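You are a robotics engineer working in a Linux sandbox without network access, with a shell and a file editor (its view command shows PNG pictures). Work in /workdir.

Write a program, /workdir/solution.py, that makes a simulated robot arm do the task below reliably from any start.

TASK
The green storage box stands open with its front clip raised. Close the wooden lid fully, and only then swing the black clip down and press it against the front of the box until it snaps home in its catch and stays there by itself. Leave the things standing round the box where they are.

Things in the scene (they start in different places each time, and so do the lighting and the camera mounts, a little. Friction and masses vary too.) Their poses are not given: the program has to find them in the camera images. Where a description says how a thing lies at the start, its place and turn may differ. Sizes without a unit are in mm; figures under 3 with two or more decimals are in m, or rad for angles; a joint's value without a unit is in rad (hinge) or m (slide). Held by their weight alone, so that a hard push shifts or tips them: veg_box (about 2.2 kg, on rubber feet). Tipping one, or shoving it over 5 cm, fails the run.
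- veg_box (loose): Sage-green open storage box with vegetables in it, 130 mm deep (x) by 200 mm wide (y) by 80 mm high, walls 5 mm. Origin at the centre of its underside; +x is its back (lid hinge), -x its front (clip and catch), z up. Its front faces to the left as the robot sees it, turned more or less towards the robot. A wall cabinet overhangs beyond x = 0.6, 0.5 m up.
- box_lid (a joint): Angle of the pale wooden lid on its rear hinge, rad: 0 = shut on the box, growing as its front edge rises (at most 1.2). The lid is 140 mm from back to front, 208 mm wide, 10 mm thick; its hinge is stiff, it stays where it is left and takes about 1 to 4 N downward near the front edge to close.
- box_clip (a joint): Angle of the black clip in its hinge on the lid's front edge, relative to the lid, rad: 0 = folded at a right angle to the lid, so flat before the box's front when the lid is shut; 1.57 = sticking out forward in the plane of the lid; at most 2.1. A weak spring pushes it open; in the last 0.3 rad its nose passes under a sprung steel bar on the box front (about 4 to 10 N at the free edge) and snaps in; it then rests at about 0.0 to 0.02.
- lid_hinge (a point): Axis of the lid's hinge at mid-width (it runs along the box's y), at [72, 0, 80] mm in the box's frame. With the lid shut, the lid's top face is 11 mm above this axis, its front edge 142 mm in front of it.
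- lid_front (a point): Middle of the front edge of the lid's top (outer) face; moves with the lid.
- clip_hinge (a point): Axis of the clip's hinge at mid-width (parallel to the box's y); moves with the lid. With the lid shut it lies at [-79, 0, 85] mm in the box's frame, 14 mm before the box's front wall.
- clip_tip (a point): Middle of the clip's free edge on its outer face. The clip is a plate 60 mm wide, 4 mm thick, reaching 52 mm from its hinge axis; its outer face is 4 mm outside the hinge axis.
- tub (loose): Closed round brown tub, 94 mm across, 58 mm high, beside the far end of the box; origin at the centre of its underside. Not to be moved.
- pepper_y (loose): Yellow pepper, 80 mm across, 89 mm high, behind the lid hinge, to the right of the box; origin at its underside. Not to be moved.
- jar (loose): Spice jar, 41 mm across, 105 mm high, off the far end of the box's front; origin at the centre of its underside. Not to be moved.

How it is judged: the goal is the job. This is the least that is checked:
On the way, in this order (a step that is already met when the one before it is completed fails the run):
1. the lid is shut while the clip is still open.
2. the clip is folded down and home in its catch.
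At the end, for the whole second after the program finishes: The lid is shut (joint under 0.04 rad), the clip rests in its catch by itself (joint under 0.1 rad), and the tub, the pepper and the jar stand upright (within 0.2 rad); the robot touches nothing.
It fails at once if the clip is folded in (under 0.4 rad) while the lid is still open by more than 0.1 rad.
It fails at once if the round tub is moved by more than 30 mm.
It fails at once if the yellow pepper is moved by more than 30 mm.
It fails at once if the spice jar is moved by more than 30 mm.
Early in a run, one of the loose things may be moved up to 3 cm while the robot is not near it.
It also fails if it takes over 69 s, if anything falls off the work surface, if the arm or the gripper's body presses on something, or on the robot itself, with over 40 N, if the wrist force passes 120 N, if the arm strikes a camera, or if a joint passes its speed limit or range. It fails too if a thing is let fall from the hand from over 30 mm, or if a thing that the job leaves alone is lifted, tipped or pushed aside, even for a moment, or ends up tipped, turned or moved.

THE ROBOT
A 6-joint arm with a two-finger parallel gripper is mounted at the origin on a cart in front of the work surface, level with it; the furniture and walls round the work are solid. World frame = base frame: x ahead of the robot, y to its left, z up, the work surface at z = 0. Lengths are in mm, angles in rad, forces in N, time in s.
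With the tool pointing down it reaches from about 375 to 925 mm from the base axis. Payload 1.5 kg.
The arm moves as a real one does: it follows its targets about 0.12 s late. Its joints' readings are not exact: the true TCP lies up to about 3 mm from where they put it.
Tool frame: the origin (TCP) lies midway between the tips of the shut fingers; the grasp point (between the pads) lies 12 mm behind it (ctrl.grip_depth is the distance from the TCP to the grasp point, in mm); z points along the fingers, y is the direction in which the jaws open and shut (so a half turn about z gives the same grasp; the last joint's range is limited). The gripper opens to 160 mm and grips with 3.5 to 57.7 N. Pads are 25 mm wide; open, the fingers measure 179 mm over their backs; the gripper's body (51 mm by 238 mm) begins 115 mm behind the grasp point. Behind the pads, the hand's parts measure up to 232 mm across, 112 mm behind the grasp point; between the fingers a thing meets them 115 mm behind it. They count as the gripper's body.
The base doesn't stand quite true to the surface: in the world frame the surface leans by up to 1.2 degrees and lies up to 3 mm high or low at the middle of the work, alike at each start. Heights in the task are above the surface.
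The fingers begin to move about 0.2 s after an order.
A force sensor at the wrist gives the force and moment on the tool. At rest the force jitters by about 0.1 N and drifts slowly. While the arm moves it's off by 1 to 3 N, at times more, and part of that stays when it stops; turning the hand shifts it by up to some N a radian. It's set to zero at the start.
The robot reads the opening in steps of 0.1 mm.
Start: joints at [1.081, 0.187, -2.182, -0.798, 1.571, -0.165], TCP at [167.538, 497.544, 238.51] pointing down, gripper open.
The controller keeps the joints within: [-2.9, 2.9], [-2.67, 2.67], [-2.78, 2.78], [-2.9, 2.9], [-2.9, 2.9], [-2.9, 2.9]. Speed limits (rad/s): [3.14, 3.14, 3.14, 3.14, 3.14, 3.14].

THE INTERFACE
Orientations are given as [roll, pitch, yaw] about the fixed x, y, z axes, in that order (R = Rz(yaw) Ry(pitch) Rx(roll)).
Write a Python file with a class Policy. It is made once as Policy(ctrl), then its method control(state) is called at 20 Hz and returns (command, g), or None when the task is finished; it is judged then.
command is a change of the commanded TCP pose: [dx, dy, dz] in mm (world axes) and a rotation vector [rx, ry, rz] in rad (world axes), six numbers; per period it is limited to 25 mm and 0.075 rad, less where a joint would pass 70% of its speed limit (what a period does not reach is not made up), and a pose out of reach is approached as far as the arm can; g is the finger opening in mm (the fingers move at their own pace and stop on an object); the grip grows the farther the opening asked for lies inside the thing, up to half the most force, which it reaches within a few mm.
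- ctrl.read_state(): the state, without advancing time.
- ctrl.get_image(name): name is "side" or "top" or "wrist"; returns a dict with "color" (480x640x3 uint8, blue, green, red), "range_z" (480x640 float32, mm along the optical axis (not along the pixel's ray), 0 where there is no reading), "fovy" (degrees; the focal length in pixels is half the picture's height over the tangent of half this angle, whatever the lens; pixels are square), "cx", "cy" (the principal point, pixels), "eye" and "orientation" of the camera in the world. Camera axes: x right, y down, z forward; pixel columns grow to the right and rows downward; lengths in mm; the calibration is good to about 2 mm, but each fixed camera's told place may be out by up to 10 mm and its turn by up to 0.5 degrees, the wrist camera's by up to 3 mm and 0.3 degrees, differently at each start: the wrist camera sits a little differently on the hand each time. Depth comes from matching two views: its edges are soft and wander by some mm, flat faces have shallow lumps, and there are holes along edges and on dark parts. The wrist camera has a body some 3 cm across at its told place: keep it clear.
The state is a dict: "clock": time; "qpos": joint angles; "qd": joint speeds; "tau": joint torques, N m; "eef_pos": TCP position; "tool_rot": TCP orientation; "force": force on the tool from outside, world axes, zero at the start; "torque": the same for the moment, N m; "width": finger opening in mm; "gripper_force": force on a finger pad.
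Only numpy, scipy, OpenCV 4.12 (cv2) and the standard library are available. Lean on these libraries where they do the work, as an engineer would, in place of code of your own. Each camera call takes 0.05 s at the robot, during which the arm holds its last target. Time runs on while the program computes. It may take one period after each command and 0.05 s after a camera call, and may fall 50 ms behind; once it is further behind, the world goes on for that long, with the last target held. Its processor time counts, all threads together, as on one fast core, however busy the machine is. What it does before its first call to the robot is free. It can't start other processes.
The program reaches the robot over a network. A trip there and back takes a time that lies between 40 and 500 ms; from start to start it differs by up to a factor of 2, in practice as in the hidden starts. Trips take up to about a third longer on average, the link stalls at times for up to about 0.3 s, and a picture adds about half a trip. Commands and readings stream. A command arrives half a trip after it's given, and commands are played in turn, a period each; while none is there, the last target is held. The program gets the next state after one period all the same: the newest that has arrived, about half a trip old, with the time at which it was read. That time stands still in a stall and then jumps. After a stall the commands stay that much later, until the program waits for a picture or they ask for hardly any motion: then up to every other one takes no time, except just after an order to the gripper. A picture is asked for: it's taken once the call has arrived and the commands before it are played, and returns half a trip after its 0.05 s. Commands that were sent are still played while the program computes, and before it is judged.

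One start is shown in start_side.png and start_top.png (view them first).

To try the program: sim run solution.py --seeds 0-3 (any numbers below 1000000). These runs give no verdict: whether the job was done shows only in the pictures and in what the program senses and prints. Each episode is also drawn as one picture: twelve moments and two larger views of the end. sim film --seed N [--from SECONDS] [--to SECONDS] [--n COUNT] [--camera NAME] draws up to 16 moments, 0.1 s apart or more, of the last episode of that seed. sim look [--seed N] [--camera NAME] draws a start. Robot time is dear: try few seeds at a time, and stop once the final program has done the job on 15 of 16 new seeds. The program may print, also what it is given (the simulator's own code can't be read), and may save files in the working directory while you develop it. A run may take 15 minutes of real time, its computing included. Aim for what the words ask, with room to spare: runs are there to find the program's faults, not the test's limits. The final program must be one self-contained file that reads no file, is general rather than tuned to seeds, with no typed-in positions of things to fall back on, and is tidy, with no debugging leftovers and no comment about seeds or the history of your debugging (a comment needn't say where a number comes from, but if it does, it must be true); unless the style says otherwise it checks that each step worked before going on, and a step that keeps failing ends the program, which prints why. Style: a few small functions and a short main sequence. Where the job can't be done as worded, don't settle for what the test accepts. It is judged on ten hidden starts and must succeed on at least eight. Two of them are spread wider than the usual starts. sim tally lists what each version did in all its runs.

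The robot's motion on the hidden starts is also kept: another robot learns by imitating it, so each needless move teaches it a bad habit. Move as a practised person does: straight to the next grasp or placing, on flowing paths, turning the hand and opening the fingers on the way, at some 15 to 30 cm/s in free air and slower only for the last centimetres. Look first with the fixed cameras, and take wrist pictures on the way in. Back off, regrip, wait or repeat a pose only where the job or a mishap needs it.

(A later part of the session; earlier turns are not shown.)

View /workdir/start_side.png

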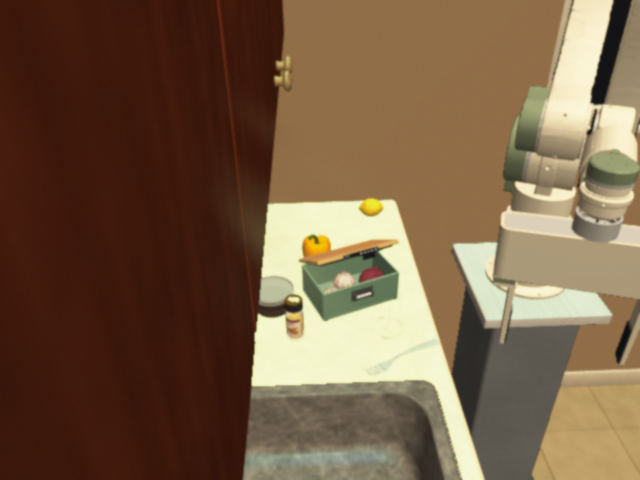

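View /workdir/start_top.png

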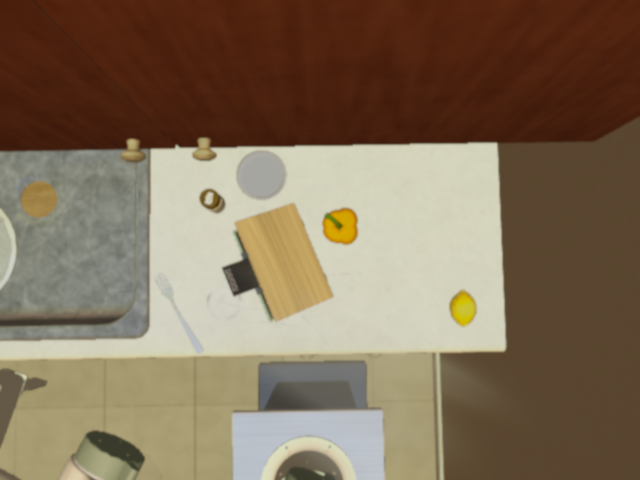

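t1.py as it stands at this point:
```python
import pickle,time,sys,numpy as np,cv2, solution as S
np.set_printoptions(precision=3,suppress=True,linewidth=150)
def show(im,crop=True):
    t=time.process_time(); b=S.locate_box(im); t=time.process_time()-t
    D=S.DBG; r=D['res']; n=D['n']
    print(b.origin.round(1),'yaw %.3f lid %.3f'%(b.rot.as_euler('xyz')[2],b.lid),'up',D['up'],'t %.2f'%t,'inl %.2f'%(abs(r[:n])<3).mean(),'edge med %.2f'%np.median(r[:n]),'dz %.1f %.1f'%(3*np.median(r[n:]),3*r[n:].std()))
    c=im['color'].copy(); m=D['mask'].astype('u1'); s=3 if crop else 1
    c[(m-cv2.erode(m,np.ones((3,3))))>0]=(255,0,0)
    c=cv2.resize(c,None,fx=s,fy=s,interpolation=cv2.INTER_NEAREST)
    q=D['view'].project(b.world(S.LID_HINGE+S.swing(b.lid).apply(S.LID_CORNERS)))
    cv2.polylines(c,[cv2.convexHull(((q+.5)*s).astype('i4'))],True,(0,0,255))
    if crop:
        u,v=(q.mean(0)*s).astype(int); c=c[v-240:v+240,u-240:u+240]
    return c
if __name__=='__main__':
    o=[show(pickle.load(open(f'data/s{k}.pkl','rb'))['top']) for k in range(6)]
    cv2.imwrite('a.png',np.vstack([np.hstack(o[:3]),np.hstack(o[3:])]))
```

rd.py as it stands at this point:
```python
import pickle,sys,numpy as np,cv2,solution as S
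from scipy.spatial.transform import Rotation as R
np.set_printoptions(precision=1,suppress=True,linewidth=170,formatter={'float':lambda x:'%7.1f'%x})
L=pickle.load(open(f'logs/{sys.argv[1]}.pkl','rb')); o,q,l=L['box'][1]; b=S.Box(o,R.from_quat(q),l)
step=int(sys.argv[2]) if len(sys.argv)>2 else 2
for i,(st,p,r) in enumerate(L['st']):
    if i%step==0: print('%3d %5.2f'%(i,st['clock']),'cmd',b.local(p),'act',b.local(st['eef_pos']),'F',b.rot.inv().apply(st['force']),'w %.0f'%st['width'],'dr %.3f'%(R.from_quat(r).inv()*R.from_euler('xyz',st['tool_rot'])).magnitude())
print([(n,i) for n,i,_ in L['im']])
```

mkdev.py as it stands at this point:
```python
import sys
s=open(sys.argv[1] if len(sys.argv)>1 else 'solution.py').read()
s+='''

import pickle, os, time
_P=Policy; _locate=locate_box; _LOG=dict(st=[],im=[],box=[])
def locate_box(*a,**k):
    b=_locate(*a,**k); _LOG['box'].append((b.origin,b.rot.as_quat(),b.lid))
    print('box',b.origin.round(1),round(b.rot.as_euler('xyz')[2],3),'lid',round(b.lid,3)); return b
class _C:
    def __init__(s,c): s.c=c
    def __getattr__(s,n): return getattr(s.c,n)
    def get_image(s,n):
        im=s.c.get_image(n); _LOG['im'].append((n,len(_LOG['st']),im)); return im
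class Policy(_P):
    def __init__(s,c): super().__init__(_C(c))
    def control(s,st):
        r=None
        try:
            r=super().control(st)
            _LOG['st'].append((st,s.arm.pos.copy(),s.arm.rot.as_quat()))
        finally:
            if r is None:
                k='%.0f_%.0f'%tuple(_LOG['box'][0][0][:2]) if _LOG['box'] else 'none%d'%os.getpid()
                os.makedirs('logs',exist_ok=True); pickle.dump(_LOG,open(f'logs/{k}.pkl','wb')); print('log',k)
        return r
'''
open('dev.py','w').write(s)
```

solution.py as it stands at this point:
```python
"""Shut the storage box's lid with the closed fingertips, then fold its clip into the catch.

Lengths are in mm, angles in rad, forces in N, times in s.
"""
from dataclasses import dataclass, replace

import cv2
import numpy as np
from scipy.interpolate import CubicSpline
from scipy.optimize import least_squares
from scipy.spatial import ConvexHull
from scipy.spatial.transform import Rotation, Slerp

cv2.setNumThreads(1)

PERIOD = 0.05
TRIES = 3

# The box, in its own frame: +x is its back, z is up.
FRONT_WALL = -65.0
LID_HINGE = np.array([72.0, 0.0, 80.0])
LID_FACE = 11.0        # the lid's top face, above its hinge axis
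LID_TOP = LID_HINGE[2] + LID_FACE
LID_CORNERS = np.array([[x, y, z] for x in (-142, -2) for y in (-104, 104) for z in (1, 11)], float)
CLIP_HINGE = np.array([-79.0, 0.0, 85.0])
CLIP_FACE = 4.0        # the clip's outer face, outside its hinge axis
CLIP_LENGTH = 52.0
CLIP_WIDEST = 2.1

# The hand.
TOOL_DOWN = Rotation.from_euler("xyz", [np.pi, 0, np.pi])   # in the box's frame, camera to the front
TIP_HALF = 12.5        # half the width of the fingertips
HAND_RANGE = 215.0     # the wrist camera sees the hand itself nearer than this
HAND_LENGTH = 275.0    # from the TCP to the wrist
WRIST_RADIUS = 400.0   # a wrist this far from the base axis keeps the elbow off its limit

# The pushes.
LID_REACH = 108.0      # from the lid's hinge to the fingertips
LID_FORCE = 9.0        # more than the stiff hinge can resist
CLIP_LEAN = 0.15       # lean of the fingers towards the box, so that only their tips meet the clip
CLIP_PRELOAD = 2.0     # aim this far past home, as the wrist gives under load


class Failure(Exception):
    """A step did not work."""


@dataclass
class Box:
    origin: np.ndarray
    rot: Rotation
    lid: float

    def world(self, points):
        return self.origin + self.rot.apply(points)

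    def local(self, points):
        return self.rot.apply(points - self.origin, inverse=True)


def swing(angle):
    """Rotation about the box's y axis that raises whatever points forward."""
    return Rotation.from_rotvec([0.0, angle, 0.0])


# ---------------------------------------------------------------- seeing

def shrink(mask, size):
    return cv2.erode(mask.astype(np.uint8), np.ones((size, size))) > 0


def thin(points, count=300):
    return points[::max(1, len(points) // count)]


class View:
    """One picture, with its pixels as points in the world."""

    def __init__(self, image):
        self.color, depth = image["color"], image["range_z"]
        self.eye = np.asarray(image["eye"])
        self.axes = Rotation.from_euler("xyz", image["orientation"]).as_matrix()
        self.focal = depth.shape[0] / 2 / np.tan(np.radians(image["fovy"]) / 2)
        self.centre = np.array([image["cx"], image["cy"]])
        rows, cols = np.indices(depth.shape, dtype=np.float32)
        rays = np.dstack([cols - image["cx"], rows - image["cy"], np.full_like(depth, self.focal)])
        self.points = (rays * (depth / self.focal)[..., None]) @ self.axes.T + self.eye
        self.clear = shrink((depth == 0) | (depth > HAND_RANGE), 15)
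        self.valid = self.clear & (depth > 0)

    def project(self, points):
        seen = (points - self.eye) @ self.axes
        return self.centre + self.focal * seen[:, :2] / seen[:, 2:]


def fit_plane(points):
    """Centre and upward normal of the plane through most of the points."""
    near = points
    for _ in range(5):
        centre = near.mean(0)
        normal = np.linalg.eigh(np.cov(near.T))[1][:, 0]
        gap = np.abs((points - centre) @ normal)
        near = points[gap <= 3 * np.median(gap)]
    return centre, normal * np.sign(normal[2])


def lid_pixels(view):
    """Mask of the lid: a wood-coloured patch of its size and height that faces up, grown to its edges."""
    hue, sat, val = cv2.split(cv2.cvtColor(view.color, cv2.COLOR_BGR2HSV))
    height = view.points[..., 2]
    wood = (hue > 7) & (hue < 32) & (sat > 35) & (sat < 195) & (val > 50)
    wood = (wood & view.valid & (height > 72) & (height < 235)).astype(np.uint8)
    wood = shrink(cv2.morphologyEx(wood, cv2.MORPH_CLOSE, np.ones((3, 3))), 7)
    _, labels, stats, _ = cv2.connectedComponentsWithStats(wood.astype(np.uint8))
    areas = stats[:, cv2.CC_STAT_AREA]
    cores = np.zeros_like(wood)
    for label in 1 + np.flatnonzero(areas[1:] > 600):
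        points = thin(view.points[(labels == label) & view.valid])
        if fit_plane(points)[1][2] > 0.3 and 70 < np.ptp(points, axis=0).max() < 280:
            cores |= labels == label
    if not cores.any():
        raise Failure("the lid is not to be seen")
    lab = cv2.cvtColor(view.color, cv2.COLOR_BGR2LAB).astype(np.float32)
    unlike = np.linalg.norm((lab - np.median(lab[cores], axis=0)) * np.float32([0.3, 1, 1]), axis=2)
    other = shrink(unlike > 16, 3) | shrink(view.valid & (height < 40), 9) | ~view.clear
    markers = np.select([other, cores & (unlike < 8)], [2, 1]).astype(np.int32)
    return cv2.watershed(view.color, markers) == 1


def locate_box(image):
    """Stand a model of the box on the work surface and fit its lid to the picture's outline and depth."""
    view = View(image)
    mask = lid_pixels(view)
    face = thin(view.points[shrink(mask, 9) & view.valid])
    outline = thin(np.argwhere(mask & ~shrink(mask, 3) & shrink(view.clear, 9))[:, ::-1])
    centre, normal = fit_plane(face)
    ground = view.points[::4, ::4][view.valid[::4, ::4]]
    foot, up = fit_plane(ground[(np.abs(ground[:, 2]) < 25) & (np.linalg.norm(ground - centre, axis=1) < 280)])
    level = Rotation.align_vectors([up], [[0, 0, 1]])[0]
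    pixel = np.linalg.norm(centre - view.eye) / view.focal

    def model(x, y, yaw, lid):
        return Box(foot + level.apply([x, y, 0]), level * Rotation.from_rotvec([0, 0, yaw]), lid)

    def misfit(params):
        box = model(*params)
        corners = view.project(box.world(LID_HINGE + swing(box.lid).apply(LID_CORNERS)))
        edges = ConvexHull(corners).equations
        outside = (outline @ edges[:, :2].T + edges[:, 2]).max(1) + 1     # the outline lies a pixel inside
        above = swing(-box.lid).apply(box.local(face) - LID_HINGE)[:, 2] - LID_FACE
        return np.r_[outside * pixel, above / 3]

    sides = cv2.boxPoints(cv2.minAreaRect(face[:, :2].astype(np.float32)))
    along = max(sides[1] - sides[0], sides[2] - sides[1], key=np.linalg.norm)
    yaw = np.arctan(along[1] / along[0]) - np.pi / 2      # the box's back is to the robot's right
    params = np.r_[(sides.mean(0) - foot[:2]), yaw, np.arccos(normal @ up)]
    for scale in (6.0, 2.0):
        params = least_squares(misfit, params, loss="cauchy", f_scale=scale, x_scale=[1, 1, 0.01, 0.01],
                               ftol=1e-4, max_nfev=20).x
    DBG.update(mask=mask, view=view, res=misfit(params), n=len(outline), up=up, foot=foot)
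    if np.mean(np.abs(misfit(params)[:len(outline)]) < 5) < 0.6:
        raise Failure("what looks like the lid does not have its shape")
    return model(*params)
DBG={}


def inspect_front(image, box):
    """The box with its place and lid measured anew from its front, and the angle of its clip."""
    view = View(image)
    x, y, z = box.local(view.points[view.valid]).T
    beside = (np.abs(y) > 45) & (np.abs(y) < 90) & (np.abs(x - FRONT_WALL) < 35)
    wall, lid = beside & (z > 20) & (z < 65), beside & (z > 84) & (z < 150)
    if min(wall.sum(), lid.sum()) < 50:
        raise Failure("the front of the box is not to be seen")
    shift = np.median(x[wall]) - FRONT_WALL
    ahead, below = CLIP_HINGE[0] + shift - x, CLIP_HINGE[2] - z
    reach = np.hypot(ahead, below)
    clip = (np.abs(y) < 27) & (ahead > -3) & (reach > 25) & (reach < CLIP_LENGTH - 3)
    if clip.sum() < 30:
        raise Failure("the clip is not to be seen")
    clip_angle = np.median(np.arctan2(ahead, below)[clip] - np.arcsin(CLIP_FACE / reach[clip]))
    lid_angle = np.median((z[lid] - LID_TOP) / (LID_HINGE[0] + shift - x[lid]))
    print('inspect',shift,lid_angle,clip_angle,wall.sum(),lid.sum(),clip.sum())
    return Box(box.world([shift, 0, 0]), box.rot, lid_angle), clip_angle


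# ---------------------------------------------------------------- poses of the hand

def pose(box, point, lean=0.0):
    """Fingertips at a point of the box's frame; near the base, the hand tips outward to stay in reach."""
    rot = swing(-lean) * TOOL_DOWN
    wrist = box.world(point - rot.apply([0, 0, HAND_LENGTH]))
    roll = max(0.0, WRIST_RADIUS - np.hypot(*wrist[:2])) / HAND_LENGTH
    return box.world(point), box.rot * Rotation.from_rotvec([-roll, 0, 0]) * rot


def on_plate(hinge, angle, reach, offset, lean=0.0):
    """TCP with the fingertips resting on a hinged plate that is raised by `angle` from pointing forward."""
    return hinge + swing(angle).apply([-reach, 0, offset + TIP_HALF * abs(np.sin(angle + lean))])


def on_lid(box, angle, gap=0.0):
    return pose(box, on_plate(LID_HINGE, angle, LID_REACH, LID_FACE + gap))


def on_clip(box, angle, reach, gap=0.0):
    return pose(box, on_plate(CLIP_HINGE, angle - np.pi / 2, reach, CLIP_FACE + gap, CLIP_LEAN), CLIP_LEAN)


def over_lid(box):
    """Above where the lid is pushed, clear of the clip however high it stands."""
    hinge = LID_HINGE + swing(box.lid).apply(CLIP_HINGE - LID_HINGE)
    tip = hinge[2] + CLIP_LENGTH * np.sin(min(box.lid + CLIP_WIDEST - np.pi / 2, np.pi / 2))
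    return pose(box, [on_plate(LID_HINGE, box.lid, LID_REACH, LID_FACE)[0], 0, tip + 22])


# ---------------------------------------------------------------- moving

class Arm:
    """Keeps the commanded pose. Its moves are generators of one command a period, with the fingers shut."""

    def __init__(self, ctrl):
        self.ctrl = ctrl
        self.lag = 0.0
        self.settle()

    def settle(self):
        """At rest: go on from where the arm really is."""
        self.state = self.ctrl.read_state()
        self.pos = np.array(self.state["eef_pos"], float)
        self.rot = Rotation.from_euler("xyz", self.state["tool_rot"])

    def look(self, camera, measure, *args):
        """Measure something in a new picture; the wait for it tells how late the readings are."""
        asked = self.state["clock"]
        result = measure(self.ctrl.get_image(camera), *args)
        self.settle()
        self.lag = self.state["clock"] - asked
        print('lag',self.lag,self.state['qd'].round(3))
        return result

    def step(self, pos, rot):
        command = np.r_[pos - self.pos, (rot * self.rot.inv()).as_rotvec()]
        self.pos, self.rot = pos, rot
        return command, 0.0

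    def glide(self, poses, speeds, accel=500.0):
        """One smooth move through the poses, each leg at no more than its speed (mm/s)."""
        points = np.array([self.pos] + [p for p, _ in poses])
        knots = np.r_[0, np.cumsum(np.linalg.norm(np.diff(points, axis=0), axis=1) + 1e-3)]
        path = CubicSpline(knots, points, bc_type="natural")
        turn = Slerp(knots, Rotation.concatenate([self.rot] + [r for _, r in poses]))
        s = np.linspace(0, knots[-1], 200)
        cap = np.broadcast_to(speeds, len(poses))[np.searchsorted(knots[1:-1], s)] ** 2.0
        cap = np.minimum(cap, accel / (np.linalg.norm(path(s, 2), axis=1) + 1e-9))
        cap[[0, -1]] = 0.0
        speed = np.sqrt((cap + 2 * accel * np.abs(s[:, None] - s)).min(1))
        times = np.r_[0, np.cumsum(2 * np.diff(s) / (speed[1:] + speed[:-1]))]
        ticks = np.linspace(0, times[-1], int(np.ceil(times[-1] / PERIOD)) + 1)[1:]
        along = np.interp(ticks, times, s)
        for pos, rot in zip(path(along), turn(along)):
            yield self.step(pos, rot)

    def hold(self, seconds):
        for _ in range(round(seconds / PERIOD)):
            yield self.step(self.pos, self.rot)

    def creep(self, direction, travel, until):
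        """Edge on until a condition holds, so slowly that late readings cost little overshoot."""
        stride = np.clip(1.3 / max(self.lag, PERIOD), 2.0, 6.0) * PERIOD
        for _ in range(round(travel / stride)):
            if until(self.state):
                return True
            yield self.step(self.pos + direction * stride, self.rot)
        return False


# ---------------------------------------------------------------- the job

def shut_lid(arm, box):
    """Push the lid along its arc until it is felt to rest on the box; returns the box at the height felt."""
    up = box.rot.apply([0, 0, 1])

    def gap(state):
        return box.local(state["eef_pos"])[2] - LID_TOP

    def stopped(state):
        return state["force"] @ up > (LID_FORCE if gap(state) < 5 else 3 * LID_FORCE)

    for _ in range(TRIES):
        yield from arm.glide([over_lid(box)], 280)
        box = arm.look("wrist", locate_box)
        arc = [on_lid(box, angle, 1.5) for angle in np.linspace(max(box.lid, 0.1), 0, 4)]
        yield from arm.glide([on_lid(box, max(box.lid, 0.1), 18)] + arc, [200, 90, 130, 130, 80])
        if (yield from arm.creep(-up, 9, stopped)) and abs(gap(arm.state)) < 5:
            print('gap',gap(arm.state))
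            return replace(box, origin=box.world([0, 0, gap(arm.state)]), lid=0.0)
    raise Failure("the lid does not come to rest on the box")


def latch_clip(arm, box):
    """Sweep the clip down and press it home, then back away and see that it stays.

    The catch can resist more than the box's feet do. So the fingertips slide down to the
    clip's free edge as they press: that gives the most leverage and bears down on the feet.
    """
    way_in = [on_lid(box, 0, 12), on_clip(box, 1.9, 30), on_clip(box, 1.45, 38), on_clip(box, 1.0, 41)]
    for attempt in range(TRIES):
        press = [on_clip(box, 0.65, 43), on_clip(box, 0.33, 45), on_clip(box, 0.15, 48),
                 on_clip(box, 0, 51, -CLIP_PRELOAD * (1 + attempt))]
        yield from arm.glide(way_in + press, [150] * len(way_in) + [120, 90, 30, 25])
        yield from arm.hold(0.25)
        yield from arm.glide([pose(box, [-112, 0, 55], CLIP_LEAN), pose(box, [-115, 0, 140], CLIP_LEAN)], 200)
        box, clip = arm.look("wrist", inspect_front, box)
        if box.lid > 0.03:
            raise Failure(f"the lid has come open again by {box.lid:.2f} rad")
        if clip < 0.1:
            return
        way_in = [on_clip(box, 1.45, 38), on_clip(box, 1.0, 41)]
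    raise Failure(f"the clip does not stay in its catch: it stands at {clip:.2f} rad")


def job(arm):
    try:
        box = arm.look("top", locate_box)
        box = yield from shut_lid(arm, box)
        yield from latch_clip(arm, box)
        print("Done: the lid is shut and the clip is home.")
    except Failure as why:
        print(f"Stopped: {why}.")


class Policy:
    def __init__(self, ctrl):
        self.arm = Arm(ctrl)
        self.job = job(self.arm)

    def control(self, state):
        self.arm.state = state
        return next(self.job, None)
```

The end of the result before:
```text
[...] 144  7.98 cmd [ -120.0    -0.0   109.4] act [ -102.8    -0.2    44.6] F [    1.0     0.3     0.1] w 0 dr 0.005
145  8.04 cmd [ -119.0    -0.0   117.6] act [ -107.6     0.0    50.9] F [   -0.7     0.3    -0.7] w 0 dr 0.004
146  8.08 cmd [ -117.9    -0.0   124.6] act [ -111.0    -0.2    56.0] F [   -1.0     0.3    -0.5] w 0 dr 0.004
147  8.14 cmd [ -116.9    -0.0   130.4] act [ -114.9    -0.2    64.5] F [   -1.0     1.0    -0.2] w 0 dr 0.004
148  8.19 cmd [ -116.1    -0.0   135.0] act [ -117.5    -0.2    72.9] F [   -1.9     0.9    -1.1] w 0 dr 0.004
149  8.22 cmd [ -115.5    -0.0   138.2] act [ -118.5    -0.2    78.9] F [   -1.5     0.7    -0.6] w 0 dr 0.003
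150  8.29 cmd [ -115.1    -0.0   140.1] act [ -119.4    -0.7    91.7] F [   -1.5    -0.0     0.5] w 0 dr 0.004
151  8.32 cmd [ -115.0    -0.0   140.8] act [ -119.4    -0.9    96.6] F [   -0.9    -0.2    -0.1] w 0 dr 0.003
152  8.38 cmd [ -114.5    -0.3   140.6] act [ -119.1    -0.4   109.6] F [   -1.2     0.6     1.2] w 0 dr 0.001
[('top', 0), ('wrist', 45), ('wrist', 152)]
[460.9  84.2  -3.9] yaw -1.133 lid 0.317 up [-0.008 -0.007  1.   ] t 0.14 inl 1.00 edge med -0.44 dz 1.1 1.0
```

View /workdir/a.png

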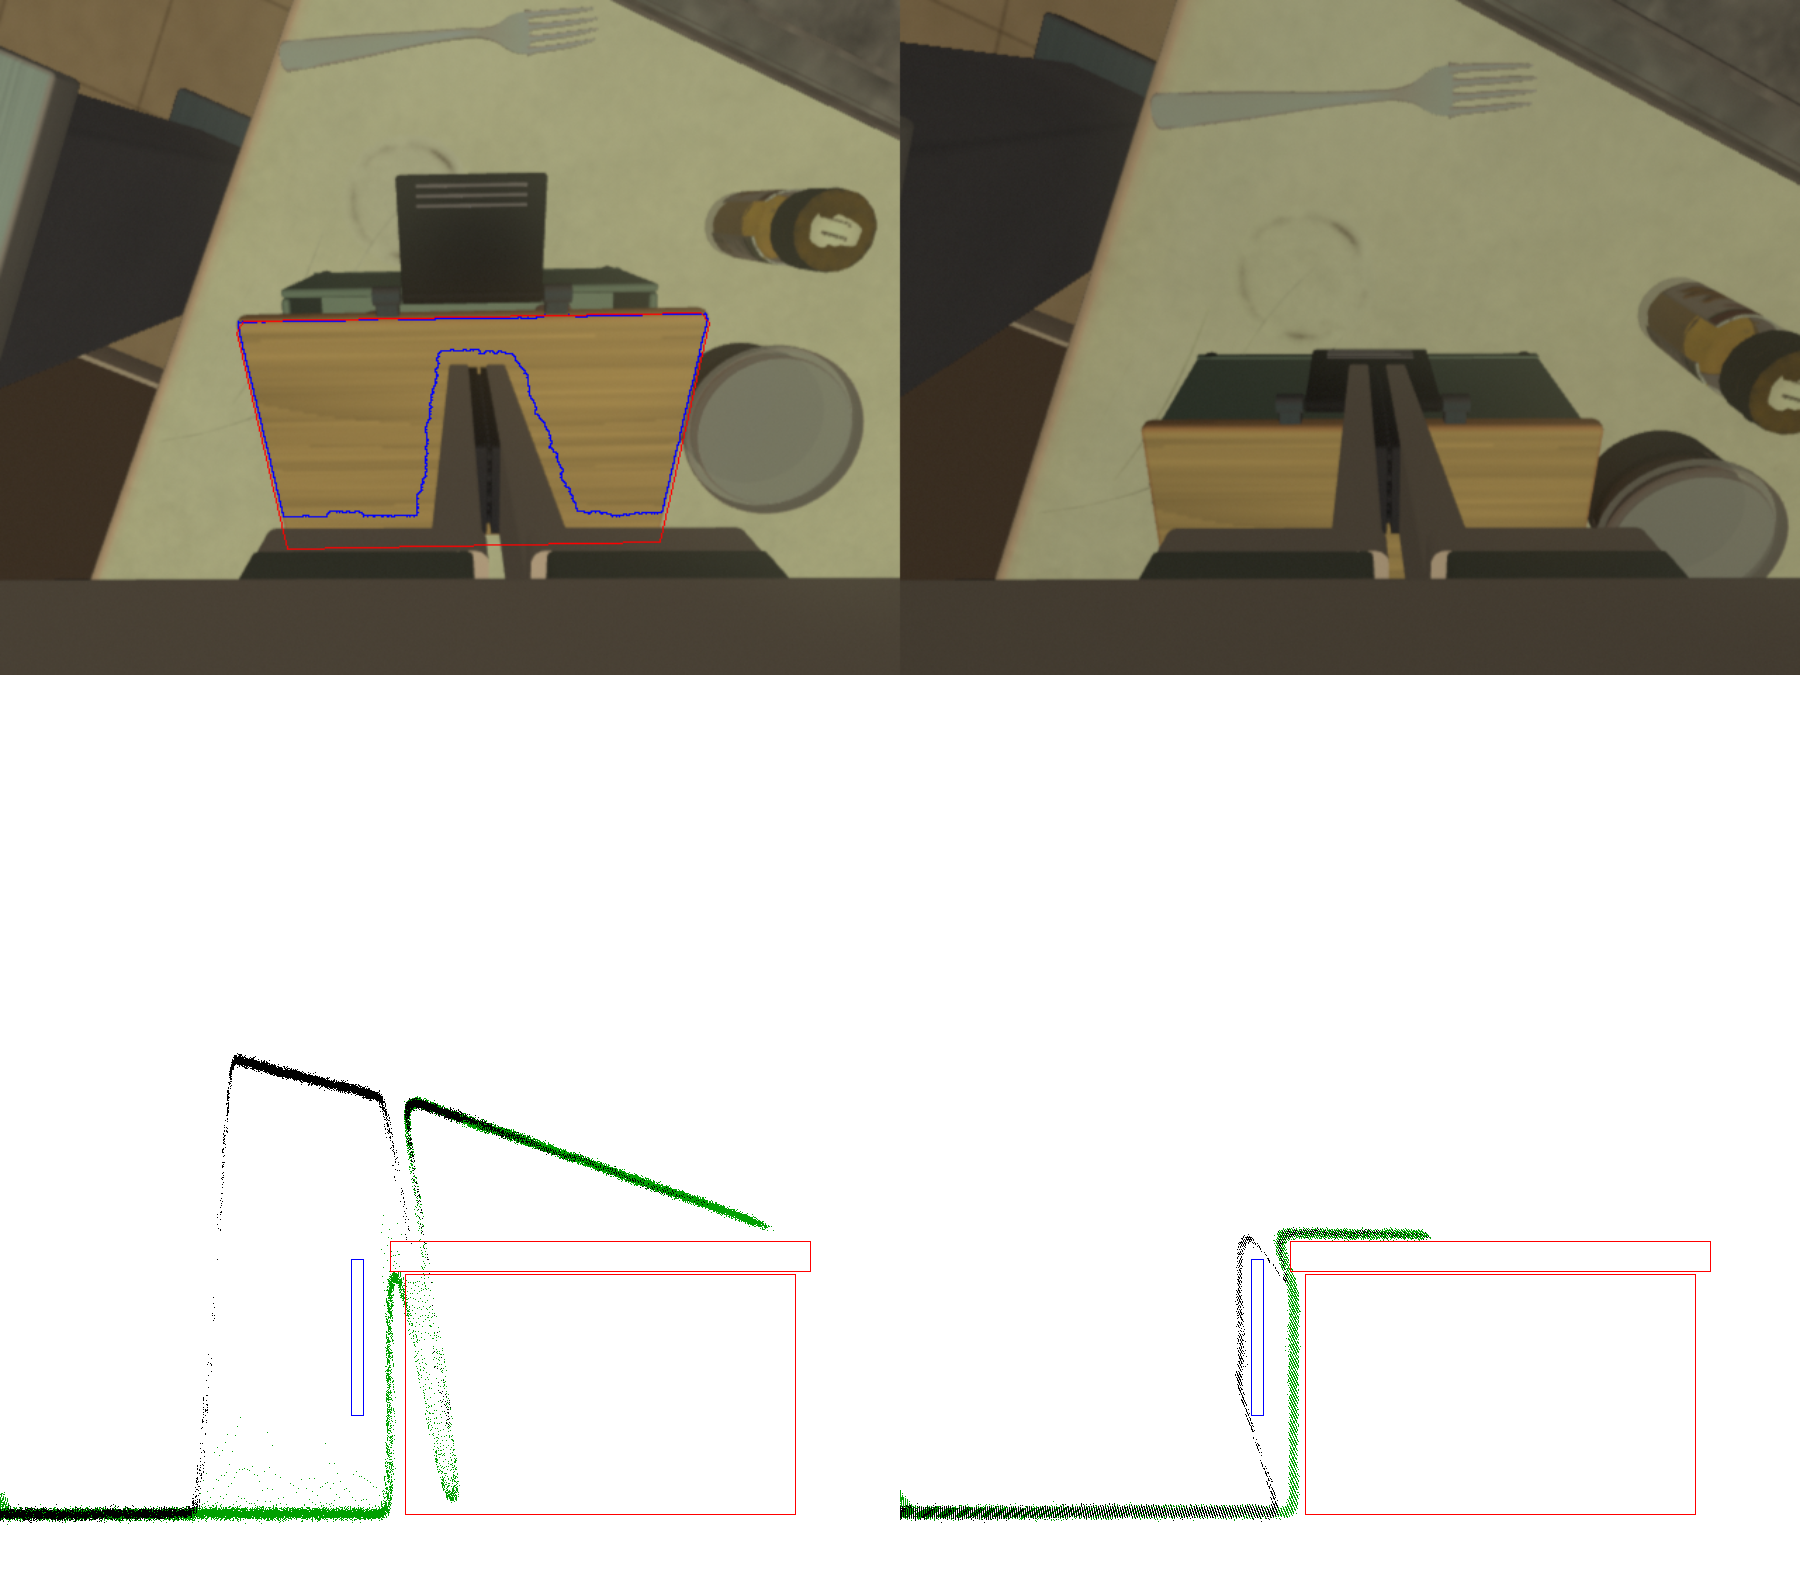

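```bash
cd /workdir; python3 - <<'E'
s=open('solution.py').read()
a=s.index("def inspect_front"); b=s.index("# ---------------------------------------------------------------- poses")
s=s[:a]+'''def align_front(view, box):
    """The box moved along its x axis to where the depth beside the clip shows its front wall."""
    x, y, z = box.local(view.points[view.valid]).T
    wall = (np.abs(y) > 45) & (np.abs(y) < 85) & (np.abs(x - FRONT_WALL) < 25) & (z > 25) & (z < 65)
    if wall.sum() < 50:
        raise Failure("the front of the box is not to be seen")
    outer = x[wall] < np.percentile(x[wall], 10) + 3      # leaves out what lies inside the open box
    print('wall',wall.sum(),outer.sum(),np.percentile(x[wall],[2,10,30,50,70,90]).round(1),np.median(x[wall][outer]))
    return replace(box, origin=box.world([np.median(x[wall][outer]) - FRONT_WALL, 0, 0]))


def lid_and_clip(view, box):
    """The angles of the lid and of the clip, seen from the front with the lid down."""
    x, y, z = box.local(view.points[view.valid]).T
    lid = (np.abs(y) < 85) & (np.abs(x - FRONT_WALL - 20) < 15) & (z > 84)
    ahead, below = CLIP_HINGE[0] - x, CLIP_HINGE[2] - z
    reach = np.hypot(ahead, below)
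    clip = (np.abs(y) < 27) & (ahead > -3) & (reach > 25) & (reach < CLIP_LENGTH - 3)
    if min(lid.sum(), clip.sum()) < 30:
        raise Failure("the lid and the clip are not both to be seen")
    print('n',lid.sum(),clip.sum())
    return (np.median((z[lid] - LID_TOP) / (LID_HINGE[0] - x[lid])),
            np.median(np.arctan2(ahead, below)[clip] - np.arcsin(CLIP_FACE / reach[clip])))


'''+s[b:]
s=s.replace("def locate_box(image):","def locate_box(view):").replace('''outline and depth."""
    view = View(image)
''','''outline and depth."""
''')
a=s.index("    def look("); b=s.index("    def step(")
s=s[:a]+'''    def look(self, camera):
        """Take a picture; the wait for it tells how late the readings are."""
        asked = self.state["clock"]
        view = View(self.ctrl.get_image(camera))
        self.settle()
        self.lag = self.state["clock"] - asked
        print('lag',self.lag)
        return view

'''+s[b:]
s=s.replace('''        box = arm.look("wrist", locate_box)
''','''        view = arm.look("wrist")
        box = align_front(view, locate_box(view))
''').replace('arm.look("top", locate_box)','locate_box(arm.look("top"))')
s=s.replace('''        box, clip = arm.look("wrist", inspect_front, box)
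        if box.lid > 0.03:
            raise Failure(f"the lid has come open again by {box.lid:.2f} rad")
''','''        view = arm.look("wrist")
        box = align_front(view, box)
        lid, clip = lid_and_clip(view, box)
        print('lid, clip',lid,clip)
        if lid > 0.04:
            raise Failure(f"the lid has come open again by {lid:.2f} rad")
''')
s=s.replace("[on_lid(box, 0, 12), on_clip","[pose(box, [-47, 0, 101]), on_clip").replace("-CLIP_PRELOAD * (1 + attempt)","-2.0 * attempt").replace("CLIP_PRELOAD = 2.0     # aim this far past home, as the wrist gives under load\n","")
s=s.replace("[-112, 0, 55]","[-109, 0, 46]").replace("[pose(box, [-109, 0, 46], CLIP_LEAN), pose(box, [-115, 0, 140], CLIP_LEAN)]","[pose(box, [x, 0, z], CLIP_LEAN) for x, z in ((-107, 44), (-116, 75), (-118, 135))]").replace("hold(0.25)","hold(0.2)")
open('solution.py','w').write(s)
s=open('t1.py').read().replace("S.locate_box(im)","S.locate_box(S.View(im))");open('t1.py','w').write(s)
s=open('mkdev.py').read().replace("class _C:","""_align=align_front
def align_front(*a):
    b=_align(*a); _LOG.setdefault('al',[]).append((b.origin,b.rot.as_quat(),b.lid)); return b
class _C:""");open('mkdev.py','w').write(s)
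for f in('rd.py','prof.py'):
    s=open(f).read().replace("L['box'][1]","L.get('al',L['box'][1:])[0]");open(f,'w').write(s)
E
python3 - <<'E'
import pickle,solution as S
for k in('480_-39','452_104'):
    L=pickle.load(open(f'logs/{k}.pkl','rb')); v=S.View(L['im'][1][2]); b=S.align_front(v,S.locate_box(v)); v=S.View(L['im'][2][2]); b=S.align_front(v,b); print(S.lid_and_clip(v,b))
E
python3 mkdev.py; sim run dev.py --seeds 2-5
```

```text
wall 365 186 [-80.7 -64.8 -64.2 -62.6 -56.9 -45.7] -64.32749230513863
wall 2587 2587 [-66.9 -66.3 -65.8 -65.5 -65.2 -64.8] -65.54659539243437
n 6432 256
(np.float64(0.006709022197849962), np.float64(0.008960265523852921))
wall 640 525 [-76.5 -71.1 -70.7 -70.3 -69.9 -57.7] -70.47495105395112
wall 2539 2537 [-65.3 -64.4 -63.8 -63.4 -63.  -62.4] -63.40920277099438
n 6607 430
(np.float64(0.01999504061659068), np.float64(-0.01086180810375794))
seed 2: ran (10.19 s, 0.12 s of it while the program computed)
  peaks (forces smoothed over 0.04 s; joint_speed as a share of its limit): {'wrist_N': 45.91, 'joint_speed': 0.33}
  printed:
    lag 0.2583
    box [450.2  35.6   4.3] -1.289 lid 0.629
    lag 0.3916999999999997
    box [444.2  29.   -7.3] -1.281 lid 0.601
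    wall 357 144 [-82.5 -66.1 -64.5 -59.7 -56.6 -44.8] -65.10383145535994
    gap 3.591743759543675
    lag 0.40000000000000036
    wall 2805 2767 [-66.2 -65.5 -64.8 -64.4 -63.9 -63.2] -64.40219478334818
    n 6424 175
    lid, clip -0.013441468625631814 -0.005806541708774829
    Done: the lid is shut and the clip is home.
    log 450_36
seed 3: ran (11.59 s, 0.17 s of it while the program computed)
  peaks (forces smoothed over 0.04 s; joint_speed as a share of its limit): {'wrist_N': 23.29, 'joint_speed': 0.34}
  printed:
    lag 0.325
    box [482.8 -80.1  -0.5] -1.15 lid 0.435
    lag 0.5
    box [484.9 -76.2  -3.3] -1.145 lid 0.368
    wall 293 152 [-86.2 -70.9 -68.9 -68.  -63.3 -54.3] -69.14490842051757
    gap -0.573982152041097
    lag 0.5083000000000002
    wall 2700 2700 [-66.8 -66.2 -65.7 -65.3 -64.9 -64.4] -65.27607372199007
    n 6010 204
    lid, clip 0.011010981118754433 0.018256909389624987
    Done: the lid is shut and the clip is home.
    log 483_-80
seed 4: ran (11.54 s, 0.17 s of it while the program computed)
  peaks (forces smoothed over 0.04 s; joint_speed as a share of its limit): {'wrist_N': 29.1, 'joint_speed': 0.28}
  printed:
    lag 0.2667
    box [506.6 -10.  -11.6] -1.46 lid 0.607
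    lag 0.4249999999999998
    box [509.6 -17.   -2.9] -1.443 lid 0.608
    wall 392 218 [-78.  -64.1 -63.5 -62.9 -57.1 -43.3] -63.4929304619511
    gap -0.4675632082874728
    lag 0.44170000000000087
    wall 2691 2691 [-67.2 -66.6 -66.  -65.6 -65.2 -64.7] -65.61808632904771
    n 4240 206
    lid, clip -0.004889387865744709 0.019731654054159824
    Done: the lid is shut and the clip is home.
    log 507_-10
seed 5: ran (10.12 s, 0.12 s of it while the program computed)
  peaks (forces smoothed over 0.04 s; joint_speed as a share of its limit): {'wrist_N': 48.72, 'joint_speed': 0.28}
  printed:
    lag 0.375
    box [459.1 145.6 -10.4] -1.508 lid 0.425
    lag 0.5249999999999999
    box [456.9 145.   -6.8] -1.494 lid 0.417
    wall 350 265 [-75.6 -67.3 -66.4 -65.9 -65.2 -48.4] -66.19852267786703
    gap 3.478217926442653
    lag 0.5750000000000011
    wall 2736 2701 [-65.7 -64.7 -63.9 -63.4 -62.9 -62.3] -63.42396539613692
    n 3410 222
    lid, clip -0.022720969896359543 -0.0005821528973363951
    Done: the lid is shut and the clip is home.
    log 459_146
seed 2 drawn, picture: /workdir/pics/film_13_2.png
seed 3 drawn, picture: /workdir/pics/film_13_3.png
seed 4 drawn, picture: /workdir/pics/film_13_4.png
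seed 5 drawn, picture: /workdir/pics/film_13_5.png
4 run
```

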